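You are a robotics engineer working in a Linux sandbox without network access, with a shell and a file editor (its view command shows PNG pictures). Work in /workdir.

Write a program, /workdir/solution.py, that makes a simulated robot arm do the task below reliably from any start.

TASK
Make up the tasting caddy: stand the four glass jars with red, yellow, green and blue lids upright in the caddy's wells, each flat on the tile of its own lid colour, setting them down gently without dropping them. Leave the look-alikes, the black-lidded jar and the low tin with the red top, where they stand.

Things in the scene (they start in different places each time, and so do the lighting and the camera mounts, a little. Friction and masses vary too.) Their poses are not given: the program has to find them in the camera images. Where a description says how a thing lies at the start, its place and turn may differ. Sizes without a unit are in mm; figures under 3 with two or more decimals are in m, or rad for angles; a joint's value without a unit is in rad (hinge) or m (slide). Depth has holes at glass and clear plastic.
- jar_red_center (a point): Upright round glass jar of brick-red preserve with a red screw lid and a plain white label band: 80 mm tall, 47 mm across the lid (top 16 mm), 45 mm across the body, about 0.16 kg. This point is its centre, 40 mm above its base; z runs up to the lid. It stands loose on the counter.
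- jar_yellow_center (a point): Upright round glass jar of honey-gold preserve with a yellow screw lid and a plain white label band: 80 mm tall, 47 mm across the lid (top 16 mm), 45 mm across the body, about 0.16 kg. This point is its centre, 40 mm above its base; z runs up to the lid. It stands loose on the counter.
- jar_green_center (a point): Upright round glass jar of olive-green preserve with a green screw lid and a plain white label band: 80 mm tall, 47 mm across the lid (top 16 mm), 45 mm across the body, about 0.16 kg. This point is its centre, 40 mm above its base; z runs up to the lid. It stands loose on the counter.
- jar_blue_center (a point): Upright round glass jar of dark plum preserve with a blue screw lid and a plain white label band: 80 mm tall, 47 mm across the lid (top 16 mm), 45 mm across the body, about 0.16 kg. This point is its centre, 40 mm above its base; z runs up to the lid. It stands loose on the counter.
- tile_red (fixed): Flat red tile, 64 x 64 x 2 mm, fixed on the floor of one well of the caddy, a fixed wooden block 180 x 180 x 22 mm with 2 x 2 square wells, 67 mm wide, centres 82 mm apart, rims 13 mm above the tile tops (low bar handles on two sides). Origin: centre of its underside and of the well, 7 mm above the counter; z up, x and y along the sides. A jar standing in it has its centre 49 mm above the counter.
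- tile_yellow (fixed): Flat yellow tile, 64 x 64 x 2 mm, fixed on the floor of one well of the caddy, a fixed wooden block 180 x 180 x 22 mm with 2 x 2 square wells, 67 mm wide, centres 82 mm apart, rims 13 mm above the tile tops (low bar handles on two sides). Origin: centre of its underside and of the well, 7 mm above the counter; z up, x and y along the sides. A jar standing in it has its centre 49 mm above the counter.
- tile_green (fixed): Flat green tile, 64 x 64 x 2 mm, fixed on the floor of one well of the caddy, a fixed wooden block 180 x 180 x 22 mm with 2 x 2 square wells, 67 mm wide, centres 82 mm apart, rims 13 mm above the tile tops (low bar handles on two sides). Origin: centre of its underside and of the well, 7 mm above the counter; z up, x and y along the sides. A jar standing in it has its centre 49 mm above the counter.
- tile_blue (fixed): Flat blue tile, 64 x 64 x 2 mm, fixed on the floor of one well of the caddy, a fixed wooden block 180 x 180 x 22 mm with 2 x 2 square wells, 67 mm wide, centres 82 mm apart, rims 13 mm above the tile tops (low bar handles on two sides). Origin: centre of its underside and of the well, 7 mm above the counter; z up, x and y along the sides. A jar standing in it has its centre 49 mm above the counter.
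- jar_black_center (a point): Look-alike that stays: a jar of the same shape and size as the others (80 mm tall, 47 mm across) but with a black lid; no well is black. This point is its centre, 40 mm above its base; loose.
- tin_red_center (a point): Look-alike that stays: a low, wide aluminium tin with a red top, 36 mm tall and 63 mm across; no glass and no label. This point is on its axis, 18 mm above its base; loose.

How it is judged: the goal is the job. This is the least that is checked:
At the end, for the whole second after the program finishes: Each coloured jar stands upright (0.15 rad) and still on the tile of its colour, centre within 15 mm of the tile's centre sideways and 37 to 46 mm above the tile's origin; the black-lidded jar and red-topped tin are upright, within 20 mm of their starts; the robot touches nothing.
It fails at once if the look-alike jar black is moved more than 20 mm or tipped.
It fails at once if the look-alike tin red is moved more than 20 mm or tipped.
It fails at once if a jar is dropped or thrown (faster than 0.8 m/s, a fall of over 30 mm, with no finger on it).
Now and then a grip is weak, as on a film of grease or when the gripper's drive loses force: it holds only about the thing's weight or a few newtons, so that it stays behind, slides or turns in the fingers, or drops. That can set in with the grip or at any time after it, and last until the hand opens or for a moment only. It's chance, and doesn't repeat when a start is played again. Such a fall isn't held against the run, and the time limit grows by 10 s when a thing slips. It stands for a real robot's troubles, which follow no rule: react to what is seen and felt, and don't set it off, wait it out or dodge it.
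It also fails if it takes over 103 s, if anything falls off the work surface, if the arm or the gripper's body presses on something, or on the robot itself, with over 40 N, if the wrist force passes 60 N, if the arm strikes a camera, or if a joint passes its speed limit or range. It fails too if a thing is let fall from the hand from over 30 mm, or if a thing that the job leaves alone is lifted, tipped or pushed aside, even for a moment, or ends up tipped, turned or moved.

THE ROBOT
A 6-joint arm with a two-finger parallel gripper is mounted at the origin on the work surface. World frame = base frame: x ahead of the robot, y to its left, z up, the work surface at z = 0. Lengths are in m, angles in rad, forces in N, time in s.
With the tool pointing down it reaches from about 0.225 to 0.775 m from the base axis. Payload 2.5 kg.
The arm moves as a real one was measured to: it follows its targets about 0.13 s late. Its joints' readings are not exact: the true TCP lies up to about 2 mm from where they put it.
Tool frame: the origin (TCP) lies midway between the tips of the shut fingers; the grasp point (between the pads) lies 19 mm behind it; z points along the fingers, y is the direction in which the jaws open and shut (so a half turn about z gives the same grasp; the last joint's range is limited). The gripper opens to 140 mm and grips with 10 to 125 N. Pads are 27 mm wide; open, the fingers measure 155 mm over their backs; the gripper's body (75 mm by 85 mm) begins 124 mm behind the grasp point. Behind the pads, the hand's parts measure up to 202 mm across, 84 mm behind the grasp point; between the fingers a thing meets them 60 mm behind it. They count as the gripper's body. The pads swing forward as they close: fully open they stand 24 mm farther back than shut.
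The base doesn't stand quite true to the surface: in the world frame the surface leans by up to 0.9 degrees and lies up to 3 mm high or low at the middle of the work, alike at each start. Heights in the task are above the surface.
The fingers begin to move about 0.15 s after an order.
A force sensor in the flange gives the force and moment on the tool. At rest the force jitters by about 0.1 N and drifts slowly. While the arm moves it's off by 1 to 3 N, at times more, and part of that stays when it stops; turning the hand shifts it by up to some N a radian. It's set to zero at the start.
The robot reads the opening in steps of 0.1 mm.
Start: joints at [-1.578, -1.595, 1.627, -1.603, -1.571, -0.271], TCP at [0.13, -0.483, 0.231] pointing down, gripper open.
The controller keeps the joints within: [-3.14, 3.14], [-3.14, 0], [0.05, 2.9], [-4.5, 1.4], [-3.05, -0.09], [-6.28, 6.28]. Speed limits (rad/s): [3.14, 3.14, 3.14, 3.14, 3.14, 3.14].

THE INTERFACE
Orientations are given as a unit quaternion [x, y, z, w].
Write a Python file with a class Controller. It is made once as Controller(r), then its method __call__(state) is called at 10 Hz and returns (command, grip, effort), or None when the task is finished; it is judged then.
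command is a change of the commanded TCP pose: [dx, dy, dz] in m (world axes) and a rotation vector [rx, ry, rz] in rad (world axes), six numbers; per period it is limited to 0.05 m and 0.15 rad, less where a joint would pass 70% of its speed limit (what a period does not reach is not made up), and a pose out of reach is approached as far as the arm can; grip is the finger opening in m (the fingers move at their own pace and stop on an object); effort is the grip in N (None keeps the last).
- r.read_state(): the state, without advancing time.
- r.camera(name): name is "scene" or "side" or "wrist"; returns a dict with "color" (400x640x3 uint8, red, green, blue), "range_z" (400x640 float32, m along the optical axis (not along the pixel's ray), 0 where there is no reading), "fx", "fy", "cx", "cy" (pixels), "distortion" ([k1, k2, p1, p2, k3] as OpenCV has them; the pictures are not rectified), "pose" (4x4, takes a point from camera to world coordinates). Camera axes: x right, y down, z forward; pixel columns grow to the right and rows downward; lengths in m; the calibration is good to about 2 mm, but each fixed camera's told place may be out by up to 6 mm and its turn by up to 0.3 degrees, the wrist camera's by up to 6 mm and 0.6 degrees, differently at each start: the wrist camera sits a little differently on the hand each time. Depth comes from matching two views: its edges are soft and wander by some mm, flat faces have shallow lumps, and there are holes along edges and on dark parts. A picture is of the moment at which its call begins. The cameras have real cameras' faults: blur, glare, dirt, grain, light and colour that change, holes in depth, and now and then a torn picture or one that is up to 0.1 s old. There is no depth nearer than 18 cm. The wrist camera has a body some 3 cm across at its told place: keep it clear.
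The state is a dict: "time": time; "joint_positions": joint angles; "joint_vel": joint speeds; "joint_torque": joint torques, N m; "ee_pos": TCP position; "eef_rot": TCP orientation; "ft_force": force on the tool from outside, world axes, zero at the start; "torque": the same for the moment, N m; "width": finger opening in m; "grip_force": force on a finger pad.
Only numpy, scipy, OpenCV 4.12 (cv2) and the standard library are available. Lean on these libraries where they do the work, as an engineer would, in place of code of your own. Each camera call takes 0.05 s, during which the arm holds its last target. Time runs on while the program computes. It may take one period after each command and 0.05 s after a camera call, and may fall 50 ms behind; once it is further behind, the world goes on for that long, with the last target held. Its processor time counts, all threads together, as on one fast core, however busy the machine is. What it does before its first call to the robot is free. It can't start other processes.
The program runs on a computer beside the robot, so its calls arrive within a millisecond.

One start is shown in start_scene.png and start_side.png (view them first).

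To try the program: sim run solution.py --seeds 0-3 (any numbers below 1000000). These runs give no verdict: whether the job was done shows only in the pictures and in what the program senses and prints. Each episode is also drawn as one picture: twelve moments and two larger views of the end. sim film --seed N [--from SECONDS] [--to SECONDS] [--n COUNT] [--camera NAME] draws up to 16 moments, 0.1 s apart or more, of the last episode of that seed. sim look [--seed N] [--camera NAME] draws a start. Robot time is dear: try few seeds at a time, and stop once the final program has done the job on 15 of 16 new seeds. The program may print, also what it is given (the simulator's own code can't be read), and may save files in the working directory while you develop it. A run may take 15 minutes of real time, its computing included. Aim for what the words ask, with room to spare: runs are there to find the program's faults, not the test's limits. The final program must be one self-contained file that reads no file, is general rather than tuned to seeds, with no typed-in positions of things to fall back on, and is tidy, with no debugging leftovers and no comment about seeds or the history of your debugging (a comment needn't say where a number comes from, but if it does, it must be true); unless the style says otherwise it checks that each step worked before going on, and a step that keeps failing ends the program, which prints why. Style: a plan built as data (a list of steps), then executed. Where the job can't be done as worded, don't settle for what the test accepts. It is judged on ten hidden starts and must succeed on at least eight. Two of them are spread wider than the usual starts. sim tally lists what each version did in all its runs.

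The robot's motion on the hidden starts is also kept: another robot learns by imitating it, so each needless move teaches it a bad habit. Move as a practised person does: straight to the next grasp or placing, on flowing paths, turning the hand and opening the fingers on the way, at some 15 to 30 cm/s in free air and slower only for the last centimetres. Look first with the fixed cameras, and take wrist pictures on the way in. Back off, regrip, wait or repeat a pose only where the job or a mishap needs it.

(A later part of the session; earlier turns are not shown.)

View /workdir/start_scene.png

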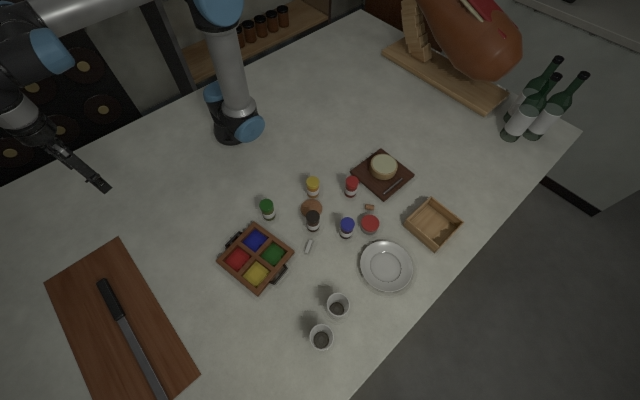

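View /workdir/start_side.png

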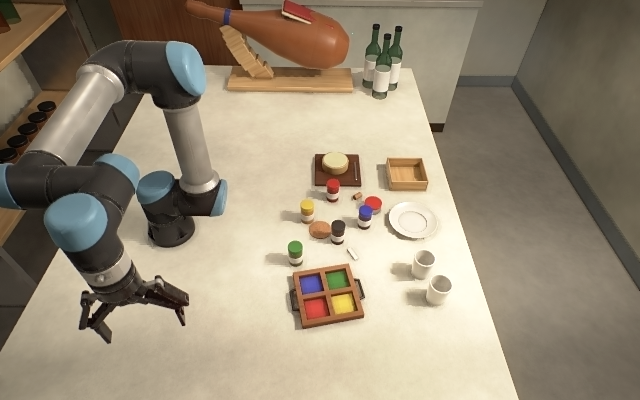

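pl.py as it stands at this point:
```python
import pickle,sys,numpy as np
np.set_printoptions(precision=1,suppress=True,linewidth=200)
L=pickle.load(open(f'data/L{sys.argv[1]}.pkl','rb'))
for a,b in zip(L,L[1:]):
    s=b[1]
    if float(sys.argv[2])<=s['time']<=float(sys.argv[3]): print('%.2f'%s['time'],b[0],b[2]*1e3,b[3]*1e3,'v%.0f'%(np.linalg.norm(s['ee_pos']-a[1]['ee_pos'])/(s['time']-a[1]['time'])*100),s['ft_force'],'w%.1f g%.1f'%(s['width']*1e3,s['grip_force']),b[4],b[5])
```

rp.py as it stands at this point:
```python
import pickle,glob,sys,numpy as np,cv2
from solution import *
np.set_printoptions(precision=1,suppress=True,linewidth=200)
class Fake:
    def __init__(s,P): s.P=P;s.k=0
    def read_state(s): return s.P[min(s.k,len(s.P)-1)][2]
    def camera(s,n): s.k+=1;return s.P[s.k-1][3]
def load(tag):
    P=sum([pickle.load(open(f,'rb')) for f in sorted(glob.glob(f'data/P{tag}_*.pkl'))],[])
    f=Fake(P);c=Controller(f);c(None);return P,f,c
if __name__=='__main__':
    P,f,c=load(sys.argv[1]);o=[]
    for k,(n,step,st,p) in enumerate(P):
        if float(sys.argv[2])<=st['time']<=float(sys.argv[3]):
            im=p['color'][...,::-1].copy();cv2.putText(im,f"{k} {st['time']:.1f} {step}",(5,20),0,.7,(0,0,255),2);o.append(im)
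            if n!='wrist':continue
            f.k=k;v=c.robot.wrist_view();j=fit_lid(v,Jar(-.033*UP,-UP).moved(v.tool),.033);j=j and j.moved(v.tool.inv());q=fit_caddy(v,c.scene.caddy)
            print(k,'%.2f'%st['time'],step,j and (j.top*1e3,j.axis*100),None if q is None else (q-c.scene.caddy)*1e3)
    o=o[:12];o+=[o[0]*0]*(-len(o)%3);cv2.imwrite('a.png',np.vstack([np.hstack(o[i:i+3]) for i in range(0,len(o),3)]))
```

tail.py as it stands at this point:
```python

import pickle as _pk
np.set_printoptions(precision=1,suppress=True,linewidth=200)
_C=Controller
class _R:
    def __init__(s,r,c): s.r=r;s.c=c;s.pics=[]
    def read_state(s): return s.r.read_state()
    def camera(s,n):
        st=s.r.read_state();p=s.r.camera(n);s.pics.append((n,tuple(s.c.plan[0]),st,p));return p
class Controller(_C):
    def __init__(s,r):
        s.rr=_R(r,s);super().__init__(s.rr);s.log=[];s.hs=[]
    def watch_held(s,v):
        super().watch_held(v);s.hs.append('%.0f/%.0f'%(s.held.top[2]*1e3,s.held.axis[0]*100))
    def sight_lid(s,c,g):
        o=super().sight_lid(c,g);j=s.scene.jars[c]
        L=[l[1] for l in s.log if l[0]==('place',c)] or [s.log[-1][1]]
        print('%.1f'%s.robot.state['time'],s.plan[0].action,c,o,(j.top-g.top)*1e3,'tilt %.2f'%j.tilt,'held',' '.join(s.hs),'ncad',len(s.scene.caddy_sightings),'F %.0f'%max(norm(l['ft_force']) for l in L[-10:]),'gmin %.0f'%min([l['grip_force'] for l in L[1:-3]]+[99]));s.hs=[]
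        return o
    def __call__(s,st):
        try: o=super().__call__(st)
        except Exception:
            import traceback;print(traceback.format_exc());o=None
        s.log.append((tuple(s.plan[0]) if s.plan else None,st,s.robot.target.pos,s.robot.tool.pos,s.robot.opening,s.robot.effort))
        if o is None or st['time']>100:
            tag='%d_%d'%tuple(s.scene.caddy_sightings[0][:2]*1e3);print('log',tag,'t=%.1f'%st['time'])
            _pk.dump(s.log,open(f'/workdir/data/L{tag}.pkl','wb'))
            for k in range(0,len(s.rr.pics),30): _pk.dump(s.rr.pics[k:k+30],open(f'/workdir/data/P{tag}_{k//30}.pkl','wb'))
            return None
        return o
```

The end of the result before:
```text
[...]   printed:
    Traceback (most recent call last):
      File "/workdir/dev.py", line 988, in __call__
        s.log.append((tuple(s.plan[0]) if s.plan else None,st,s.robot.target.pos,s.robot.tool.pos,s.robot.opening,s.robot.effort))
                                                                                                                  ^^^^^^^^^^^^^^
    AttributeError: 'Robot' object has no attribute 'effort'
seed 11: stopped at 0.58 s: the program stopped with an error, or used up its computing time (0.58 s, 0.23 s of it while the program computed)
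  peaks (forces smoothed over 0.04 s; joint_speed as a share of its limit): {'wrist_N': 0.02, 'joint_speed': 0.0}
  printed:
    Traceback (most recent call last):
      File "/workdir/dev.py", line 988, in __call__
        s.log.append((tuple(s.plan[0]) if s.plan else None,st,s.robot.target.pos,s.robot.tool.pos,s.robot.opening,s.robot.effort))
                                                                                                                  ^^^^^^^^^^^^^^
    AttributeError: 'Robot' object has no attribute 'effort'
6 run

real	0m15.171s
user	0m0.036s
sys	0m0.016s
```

```bash
cd /workdir; sed -i 's/s.robot.effort/EFFORT/' tail.py; wc -l solution.py; cat solution.py tail.py > dev.py; time sim run dev.py --seeds 6-11
```

```text
964 solution.py
seed 6: ran (32.08 s, 0.38 s of it while the program computed)
  peaks (forces smoothed over 0.04 s; joint_speed as a share of its limit): {'wrist_N': 7.88, 'joint_speed': 0.38}
  printed:
    8.3 place blue True [-1.1  0.2 -0.4] tilt 0.00 held -33/0 -33/0 -33/0 -33/0 -33/0 ncad 4 F 9 gmin 25
    14.3 place red True [-1.3  0.6 -0.4] tilt 0.00 held -33/-0 -33/-0 -33/-0 -33/-0 -33/-0 ncad 8 F 6 gmin 25
    21.6 place green True [-1.3 -0.2 -0.3] tilt 0.00 held -33/-0 -33/-0 -33/-0 -33/-0 -33/-0 ncad 12 F 9 gmin 25
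    29.6 place yellow True [-2.3 -0.5 -0.4] tilt 0.00 held -33/-0 -33/-0 -33/-0 -33/-0 -33/-0 ncad 16 F 7 gmin 25
    All four jars stand on their tiles.
    log 533_381 t=30.6
seed 7: ran (31.3 s, 0.3 s of it while the program computed)
  peaks (forces smoothed over 0.04 s; joint_speed as a share of its limit): {'wrist_N': 11.85, 'joint_speed': 0.26}
  printed:
    8.5 place blue True [ 1.6  0.1 -0.3] tilt 0.00 held -33/0 -33/0 -33/0 -33/0 -33/0 ncad 5 F 9 gmin 25
    15.6 place green True [-0.6 -0.3 -0.7] tilt 0.00 held -33/0 -25/0 -25/0 -25/0 -25/0 ncad 9 F 12 gmin 11
    21.4 place yellow True [-0.  -0.5 -0.6] tilt 0.00 held -33/0 -33/0 -33/0 -33/0 -33/0 ncad 13 F 3 gmin 25
    28.9 place red True [ 1.7  0.3 -1. ] tilt 0.00 held -33/0 -33/0 -33/0 -33/0 -33/0 ncad 17 F 10 gmin 25
    All four jars stand on their tiles.
    log 387_-372 t=29.9
seed 8: ran (34.23 s, 0.88 s of it while the program computed)
  peaks (forces smoothed over 0.04 s; joint_speed as a share of its limit): {'wrist_N': 11.68, 'joint_speed': 0.48}
  printed:
    8.0 place blue True [-0.8  0.3  0.4] tilt 0.00 held -33/0 -33/0 -33/0 -33/0 -33/0 ncad 3 F 11 gmin 25
    13.8 place green True [ 1.  -0.6  0.3] tilt 0.00 held -33/0 -33/0 -33/0 -33/0 -33/0 ncad 7 F 11 gmin 25
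    22.1 place red True [-1.  -1.3  0.2] tilt 0.00 held -33/0 -33/0 -33/0 -33/0 -33/0 ncad 11 F 8 gmin 25
    28.9 place yellow True [-1.5 -1.4  0. ] tilt 0.00 held -33/0 -30/0 -30/0 -30/0 -30/0 ncad 12 F 8 gmin 13
    29.9 s: inspect failed: the green jar is not seen in its well
    30.3 find green False [ 0.   0.  14.9] tilt 0.00 held  ncad 12 F 11 gmin 25
    All four jars stand on their tiles.
    log 493_402 t=32.5
seed 9: ran (30.01 s, 0.41 s of it while the program computed)
  peaks (forces smoothed over 0.04 s; joint_speed as a share of its limit): {'wrist_N': 11.29, 'joint_speed': 0.31}
  printed:
    8.7 place blue True [ 0.2  0.4 -1.3] tilt 0.00 held -33/0 -33/0 -33/0 -33/0 -33/0 ncad 5 F 11 gmin 25
    16.2 place yellow True [-0.1  0.6 -0.8] tilt 0.00 held -33/0 -33/0 -33/0 -33/0 -33/0 ncad 9 F 8 gmin 25
    21.7 place red True [ 0.7  0.7 -1.3] tilt 0.00 held -33/0 -33/0 -33/0 -33/0 -33/0 ncad 13 F 9 gmin 25
    27.6 place green True [ 0.6  0.6 -0.7] tilt 0.00 held -33/-0 -33/-0 -33/-0 -33/-0 -33/-0 ncad 17 F 7 gmin 25
    All four jars stand on their tiles.
    log 550_-314 t=28.6
seed 10: ran (30.95 s, 0.25 s of it while the program computed)
  peaks (forces smoothed over 0.04 s; joint_speed as a share of its limit): {'wrist_N': 15.95, 'joint_speed': 0.25}
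  printed:
    7.8 place green True [-1.5 -1.3 -1.5] tilt 0.00 held -33/0 -33/0 -33/0 -33/0 -33/0 ncad 5 F 15 gmin 25
    13.4 place blue True [-0.4 -1.6 -0.7] tilt 0.00 held -33/0 -33/0 -33/0 -33/0 -33/0 ncad 9 F 9 gmin 25
    20.6 place yellow True [-0.4 -0.2 -0.2] tilt 0.00 held -33/0 -33/0 -33/0 -33/0 -33/0 ncad 11 F 15 gmin 25
    28.5 place red True [-1.4 -0.6 -0.6] tilt 0.00 held -33/0 -33/0 -33/0 -33/0 -33/0 ncad 15 F 11 gmin 25
    All four jars stand on their tiles.
    log 451_326 t=29.5
seed 11: ran (29.37 s, 0.47 s of it while the program computed)
  peaks (forces smoothed over 0.04 s; joint_speed as a share of its limit): {'wrist_N': 11.71, 'joint_speed': 0.21}
  printed:
    8.4 place green True [-0.1  0.7 -0.1] tilt 0.00 held -33/0 -33/0 -32/0 -32/0 -32/0 ncad 5 F 3 gmin 25
    13.8 place yellow True [ 0.3 -0.3 -0.2] tilt 0.00 held -33/0 -33/0 -33/0 -33/0 -33/0 ncad 9 F 12 gmin 25
    19.4 place red True [-0.9 -0.2 -0.1] tilt 0.00 held -33/0 -33/0 -33/0 -33/0 -33/0 ncad 11 F 8 gmin 25
    26.9 place blue True [ 0.2 -0.3 -0.9] tilt 0.00 held -33/0 -33/0 -33/0 -33/0 -33/0 ncad 15 F 9 gmin 25
    All four jars stand on their tiles.
    log 544_304 t=27.9
seed 6 drawn, picture: /workdir/pics/film_26_6.png
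seed 7 drawn, picture: /workdir/pics/film_26_7.png
seed 8 drawn, picture: /workdir/pics/film_26_8.png
seed 9 drawn, picture: /workdir/pics/film_26_9.png
seed 10 drawn, picture: /workdir/pics/film_26_10.png
seed 11 drawn, picture: /workdir/pics/film_26_11.png
6 run

real	2m13.251s
user	0m0.036s
sys	0m0.012s
```

```bash
cd /workdir; python3 pl.py 387_-372 11.5 15.6;python3 pl.py 493_402 25 28; python3 pl.py 451_326 6.6 7.9; python3 rp.py 493_402 29 33
```

View /workdir/a.png

```text
11.55 ('pick', 'green') [ 677.  -122.7   42.9] [ 676.9 -122.7   43. ] v1 [ 0.4 -0.8  0.1] w68.1 g0.0 0.0 25.0
11.65 ('place', 'green') [ 677.  -122.7   45.9] [ 677.  -122.7   43. ] v0 [-0.8 -0.4  2.5] w45.6 g24.7 0.0 25.0
11.75 ('place', 'green') [ 677.  -122.7   54.8] [ 676.9 -122.7   43.3] v0 [ 0.4 -0.6 -1.4] w45.6 g24.8 0.0 25.0
11.85 ('place', 'green') [ 676.9 -122.8   69.6] [ 676.7 -122.6   46.2] v3 [ 0.2 -0.1 -2.9] w45.6 g24.8 0.0 25.0
11.95 ('place', 'green') [ 673.6 -125.6   87.1] [ 676.8 -122.7   60.3] v8 [ 0.6  0.3 -2.5] w45.6 g24.8 0.0 25.0
12.10 ('place', 'green') [ 664.7 -133.    98.1] [ 676.2 -123.2   70.3] v11 [ 0.5  0.6 -3.2] w45.6 g24.8 0.0 25.0
12.20 ('place', 'green') [ 649.6 -145.4  102. ] [ 673.  -126.    83.7] v14 [ 1.3  0.8 -1.1] w45.6 g24.8 0.0 25.0
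12.30 ('place', 'green') [ 629.4 -161.7  102. ] [ 664.9 -133.    94.9] v15 [ 1.   0.8 -0.3] w45.6 g24.8 0.0 25.0
12.40 ('place', 'green') [ 607.4 -178.8  102. ] [ 651.  -144.6  100.3] v19 [ 0.5  1.1 -0.7] w45.6 g24.8 0.0 25.0
12.50 ('place', 'green') [ 585.3 -195.7  102. ] [ 632.1 -159.8  101.7] v24 [-1.2  0.4 -1. ] w45.6 g24.8 0.0 25.0
12.60 ('place', 'green') [ 563.  -212.5  102. ] [ 610.8 -176.6  101.9] v27 [ 1.1 -0.7 -3.2] w45.6 g24.8 0.0 25.0
12.70 ('place', 'green') [ 540.8 -229.3  102. ] [ 588.9 -193.5  102. ] v28 [-1.1  0.  -0.8] w45.6 g24.8 0.0 25.0
12.80 ('place', 'green') [ 518.6 -246.2  102. ] [ 566.7 -210.3  102. ] v28 [ 0.3 -0.4 -0.6] w46.2 g11.4 0.0 25.0
12.90 ('place', 'green') [ 496.6 -263.3  102. ] [ 544.4 -227.1  102. ] v28 [-1.   1.3 -0.3] w45.1 g27.5 0.0 25.0
13.00 ('place', 'green') [ 474.9 -280.8  102. ] [ 522.3 -244.   102. ] v28 [ 0.7  0.7 -1.4] w45.1 g27.5 0.0 25.0
13.10 ('place', 'green') [ 453.5 -298.6  102. ] [ 500.3 -261.1  102. ] v28 [ 0.3  0.1 -0.4] w45.1 g27.5 0.0 25.0
13.20 ('place', 'green') [ 432.5 -317.   102. ] [ 478.6 -278.5  102. ] v28 [-0.3 -0.1 -2.4] w45.1 g27.5 0.0 25.0
13.30 ('place', 'green') [ 412.2 -336.   102. ] [ 457.2 -296.3  102. ] v28 [ 1.   0.2 -2. ] w45.1 g27.5 0.0 25.0
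13.40 ('place', 'green') [ 392.  -355.3  109.6] [ 426.2 -323.7  101.9] v28 [-1.3 -0.9 -1.9] w45.1 g27.5 0.0 25.0
13.55 ('place', 'green') [ 375.4 -373.2  109.6] [ 404.  -344.   105.4] v22 [ 0.5  0.5 -3.4] w45.1 g27.5 0.0 25.0
13.70 ('place', 'green') [ 361.7 -388.9  108.9] [ 392.1 -355.9  108.7] v19 [ 0.5  0.8 -1.6] w45.1 g27.5 0.0 25.0
13.80 ('place', 'green') [ 351.5 -401.1  102.2] [ 371.3 -378.4  109.2] v20 [ 0.6  0.3 -0.6] w45.1 g27.5 0.0 25.0
13.95 ('place', 'green') [ 346.2 -407.5   89.7] [ 362.1 -388.8  107.9] v16 [-0.8  0.8 -1.3] w45.1 g27.5 0.0 25.0
14.05 ('place', 'green') [ 344.8 -409.2   77.7] [ 350.5 -402.7   97. ] v14 [-1.  -0.8 -0.7] w45.1 g27.5 0.0 25.0
14.20 ('place', 'green') [ 344.8 -409.3   69.1] [ 346.9 -406.8   89.2] v11 [-1.4  0.   0.3] w45.1 g27.5 0.0 25.0
14.30 ('place', 'green') [ 344.8 -409.3   63.9] [ 345.3 -408.6   79.6] v10 [-1.2 -0.1 -1.6] w45.1 g27.5 0.0 25.0
14.40 ('place', 'green') [ 344.8 -409.3   62.1] [ 344.8 -409.    71. ] v9 [ 0.2  0.8 -1.4] w45.1 g27.5 0.0 25.0
14.50 ('place', 'green') [ 344.8 -409.3   61.3] [ 344.7 -409.1   65.3] v6 [-0.8  0.  -1.9] w45.1 g27.5 0.0 25.0
14.60 ('place', 'green') [ 344.8 -409.3   60.5] [ 344.7 -409.1   62.7] v3 [-0.9  0.7 -1.8] w45.1 g27.5 0.0 25.0
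14.70 ('place', 'green') [ 344.8 -409.3   59.7] [ 344.7 -409.1   61.4] v1 [-0.6  0.4 -1.6] w45.1 g27.5 0.0 25.0
14.80 ('place', 'green') [ 344.8 -409.3   58.9] [ 344.7 -409.2   60.6] v1 [-0.5  0.3 -1. ] w45.1 g27.5 0.0 25.0
14.90 ('place', 'green') [ 344.8 -409.3   58.1] [ 344.7 -409.2   59.7] v1 [-0.2  0.3 -0.8] w45.1 g27.5 0.0 25.0
15.00 ('place', 'green') [ 344.8 -409.3   57.3] [ 344.7 -409.2   58.9] v1 [-0.4  0.2 -1.4] w45.1 g27.5 0.0 25.0
15.10 ('place', 'green') [ 344.8 -409.3   58. ] [ 344.8 -409.4   58.4] v1 [-1.2  2.2  8.3] w45.1 g28.1 0.0 25.0
15.20 ('place', 'green') [ 344.8 -409.3   58. ] [ 345.  -409.6   58.4] v0 [-1.3  3.1 11.5] w45.1 g28.4 0.068 25.0
15.30 ('place', 'green') [ 344.8 -409.3   58. ] [ 344.9 -409.5   58.4] v0 [-1.3  2.1  7.7] w45.1 g28.2 0.068 25.0
15.40 ('place', 'green') [ 344.8 -409.3   58. ] [ 344.8 -409.3   58.2] v0 [-0.5  0.5  0.1] w55.1 g0.0 0.068 25.0
15.50 ('pick', 'yellow') [ 344.8 -409.3   60.8] [ 344.8 -409.3   58. ] v0 [-0.3  0.3 -0.1] w67.9 g0.0 0.068 25.0
25.05 ('pick', 'yellow') [609.   32.2  51.4] [608.9  32.2  60.1] v9 [3.6 0.1 0.1] w77.9 g0.0 0.078 25.0
25.15 ('pick', 'yellow') [609.   32.2  51.4] [608.9  32.2  54.7] v5 [ 3.1 -0.3 -0.5] w77.9 g0.0 0.0 25.0
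25.25 ('pick', 'yellow') [609.   32.2  51.4] [608.9  32.2  52.1] v3 [ 3.4 -0.1  0. ] w77.9 g0.0 0.0 25.0
25.35 ('pick', 'yellow') [609.   32.2  51.4] [609.   32.2  51.5] v1 [ 2.9 -0.3  0.2] w68.1 g0.0 0.0 25.0
25.45 ('place', 'yellow') [609.   32.2  54.4] [609.1  32.2  51.5] v0 [ 2.2 -0.1  2.2] w45.6 g24.7 0.0 25.0
25.55 ('place', 'yellow') [609.   32.2  63.3] [608.9  32.2  51.9] v0 [ 2.7 -0.8 -1.9] w45.4 g24.8 0.0 25.0
25.65 ('place', 'yellow') [609.1  33.2  78. ] [608.7  32.2  54.8] v3 [ 3.4 -0.5 -2.2] w45.4 g24.8 0.0 25.0
25.75 ('place', 'yellow') [609.4  40.5  92.9] [608.9  32.7  68.8] v8 [ 2.4 -0.8 -2.2] w45.4 g24.8 0.0 25.0
25.90 ('place', 'yellow') [610.   55.2 100.8] [609.1  34.2  78.3] v10 [ 2.7 -0.8 -2.3] w45.4 g24.8 0.0 25.0
26.00 ('place', 'yellow') [610.9  77.5 102. ] [609.5  40.8  89.8] v13 [ 3.1 -1.3 -0.4] w45.4 g24.8 0.0 25.0
26.10 ('place', 'yellow') [611.6 104.8 102. ] [610.3  54.4  98.1] v16 [ 3.4 -1.  -0.5] w45.4 g24.8 0.0 25.0
26.20 ('place', 'yellow') [611.6 132.6 102. ] [611.1  75.1 101.1] v21 [ 2.7 -1.5 -0.7] w46.2 g12.5 0.0 25.0
26.30 ('place', 'yellow') [610.7 160.4 102. ] [611.7 100.7 101.8] v26 [ 3.2 -2.2 -1.8] w45.4 g26.2 0.0 25.0
26.40 ('place', 'yellow') [608.6 188.1 102. ] [611.7 128.1 101.8] v27 [ 3.6 -0.3 -1.8] w45.4 g26.2 0.0 25.0
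26.50 ('place', 'yellow') [605.  215.7 102. ] [610.9 155.9 101.9] v28 [ 4.6  1.3 -0.8] w45.4 g26.2 0.0 25.0
26.60 ('place', 'yellow') [599.6 243.  102. ] [608.9 183.6 101.9] v28 [ 2.9 -0.8 -3.8] w45.4 g26.2 0.0 25.0
26.70 ('place', 'yellow') [592.2 269.8 102. ] [605.5 211.2 101.9] v28 [ 3.3  1.3 -0.5] w45.4 g26.2 0.0 25.0
26.80 ('place', 'yellow') [581.2 296.6 104.8] [597.1 251.7 101.8] v28 [ 2.6  1.5 -1.2] w45.4 g26.2 0.0 25.0
26.95 ('place', 'yellow') [570.2 320.1 104.8] [587.6 280.7 103. ] v22 [ 3.6 -1.9 -1.3] w45.4 g26.2 0.0 25.0
27.10 ('place', 'yellow') [559.1 339.6 104.8] [580.9 297.  104.3] v19 [ 3.8 -2.3 -0.9] w45.4 g26.2 0.0 25.0
27.20 ('place', 'yellow') [548.9 355.3 102.6] [566.5 326.3 104.6] v22 [ 3.7 -1.3 -1.6] w45.4 g26.2 0.0 25.0
27.35 ('place', 'yellow') [541.6 365.7  93.9] [559.1 339.4 104.3] v17 [ 4.3 -1.2 -1. ] w45.4 g26.2 0.0 25.0
27.45 ('place', 'yellow') [538.5 369.8  83.1] [546.9 358.3  98.7] v16 [ 2.3  0.5 -1.1] w45.4 g26.2 0.0 25.0
27.60 ('place', 'yellow') [537.7 370.9  74.6] [542.2 364.9  93.2] v12 [ 2.9 -0.8 -0.7] w45.4 g26.2 0.0 25.0
27.70 ('place', 'yellow') [537.6 371.   69.5] [539.4 368.7  84.7] v10 [ 2.  -0.2 -1.1] w45.4 g26.2 0.0 25.0
27.80 ('place', 'yellow') [537.6 371.   67.7] [537.9 370.4  76.4] v9 [ 3.2  0.7 -2. ] w45.4 g26.2 0.0 25.0
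27.90 ('place', 'yellow') [537.6 371.   66.9] [537.5 370.9  70.8] v6 [ 2.5 -0.4 -1.4] w45.4 g26.2 0.0 25.0
28.00 ('place', 'yellow') [537.6 371.   66.1] [537.4 370.9  68.1] v3 [ 2.5 -0.4 -1.3] w45.4 g26.2 0.0 25.0
6.60 ('place', 'green') [406.  288.1  56.5] [405.7 287.7  65.1] v8 [-0.3 -0.5 -1.5] w45.6 g24.9 0.0 25.0
6.70 ('place', 'green') [406.  288.1  55.7] [405.7 287.9  59.7] v5 [ 0.2 -0.9 -1.8] w45.6 g24.9 0.0 25.0
6.80 ('place', 'green') [406.  288.1  54.9] [405.8 288.   57. ] v3 [-0.1 -0.7 -2. ] w45.6 g24.9 0.0 25.0
6.90 ('place', 'green') [406.  288.1  54.1] [405.8 288.   55.8] v1 [-0.6 -0.6 -1.7] w45.6 g24.9 0.0 25.0
7.00 ('place', 'green') [406.  288.1  53.3] [405.9 288.   54.9] v1 [-0.2 -0.4 -1.6] w45.6 g24.9 0.0 25.0
7.10 ('place', 'green') [406.  288.1  52.5] [405.9 288.   54.1] v1 [-0.5 -0.4 -2.2] w45.6 g24.9 0.0 25.0
7.20 ('place', 'green') [406.  288.1  51.7] [405.9 288.   53.3] v1 [-0.2 -0.7 -2.2] w45.6 g24.9 0.0 25.0
7.30 ('place', 'green') [406.  288.1  50.9] [405.9 288.   52.5] v1 [-0.4 -0.8 -1.7] w45.6 g24.9 0.0 25.0
7.40 ('place', 'green') [406.  288.1  51.6] [406. 288.  52.] v1 [-3.7 -2.8 10.2] w45.6 g25.7 0.0 25.0
7.50 ('place', 'green') [406.  288.1  51.6] [406.2 288.   51.9] v0 [-4.7 -3.6 14. ] w45.6 g26.0 0.068 25.0
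7.60 ('place', 'green') [406.  288.1  51.6] [406.2 288.   51.9] v0 [-3.5 -2.9  9.4] w45.6 g25.7 0.068 25.0
7.70 ('place', 'green') [406.  288.1  51.6] [406.1 288.1  51.7] v0 [-0.5 -1.   0.4] w55.4 g0.0 0.068 25.0
7.80 ('pick', 'blue') [406.  288.1  54.5] [406.  288.1  51.6] v0 [-0.2 -0.6  0.4] w67.9 g0.0 0.068 25.0
45 29.85 ('inspect', None) None [ -2.    2.1   5.9 -11.8]
46 30.20 ('find', 'green') None [ -1.9   2.    5.9 -11.3]
47 30.25 ('find', 'green') None [ -1.7   2.3   6.  -11.7]
48 30.70 ('find', 'green') None [ -1.8   2.3   6.  -14.1]
51 32.52 ('find', 'green') None [-3.2  1.7  6.1 -8. ]
54 32.79 ('inspect', None) None [ -3.6   1.6   6.2 -10.2]
```

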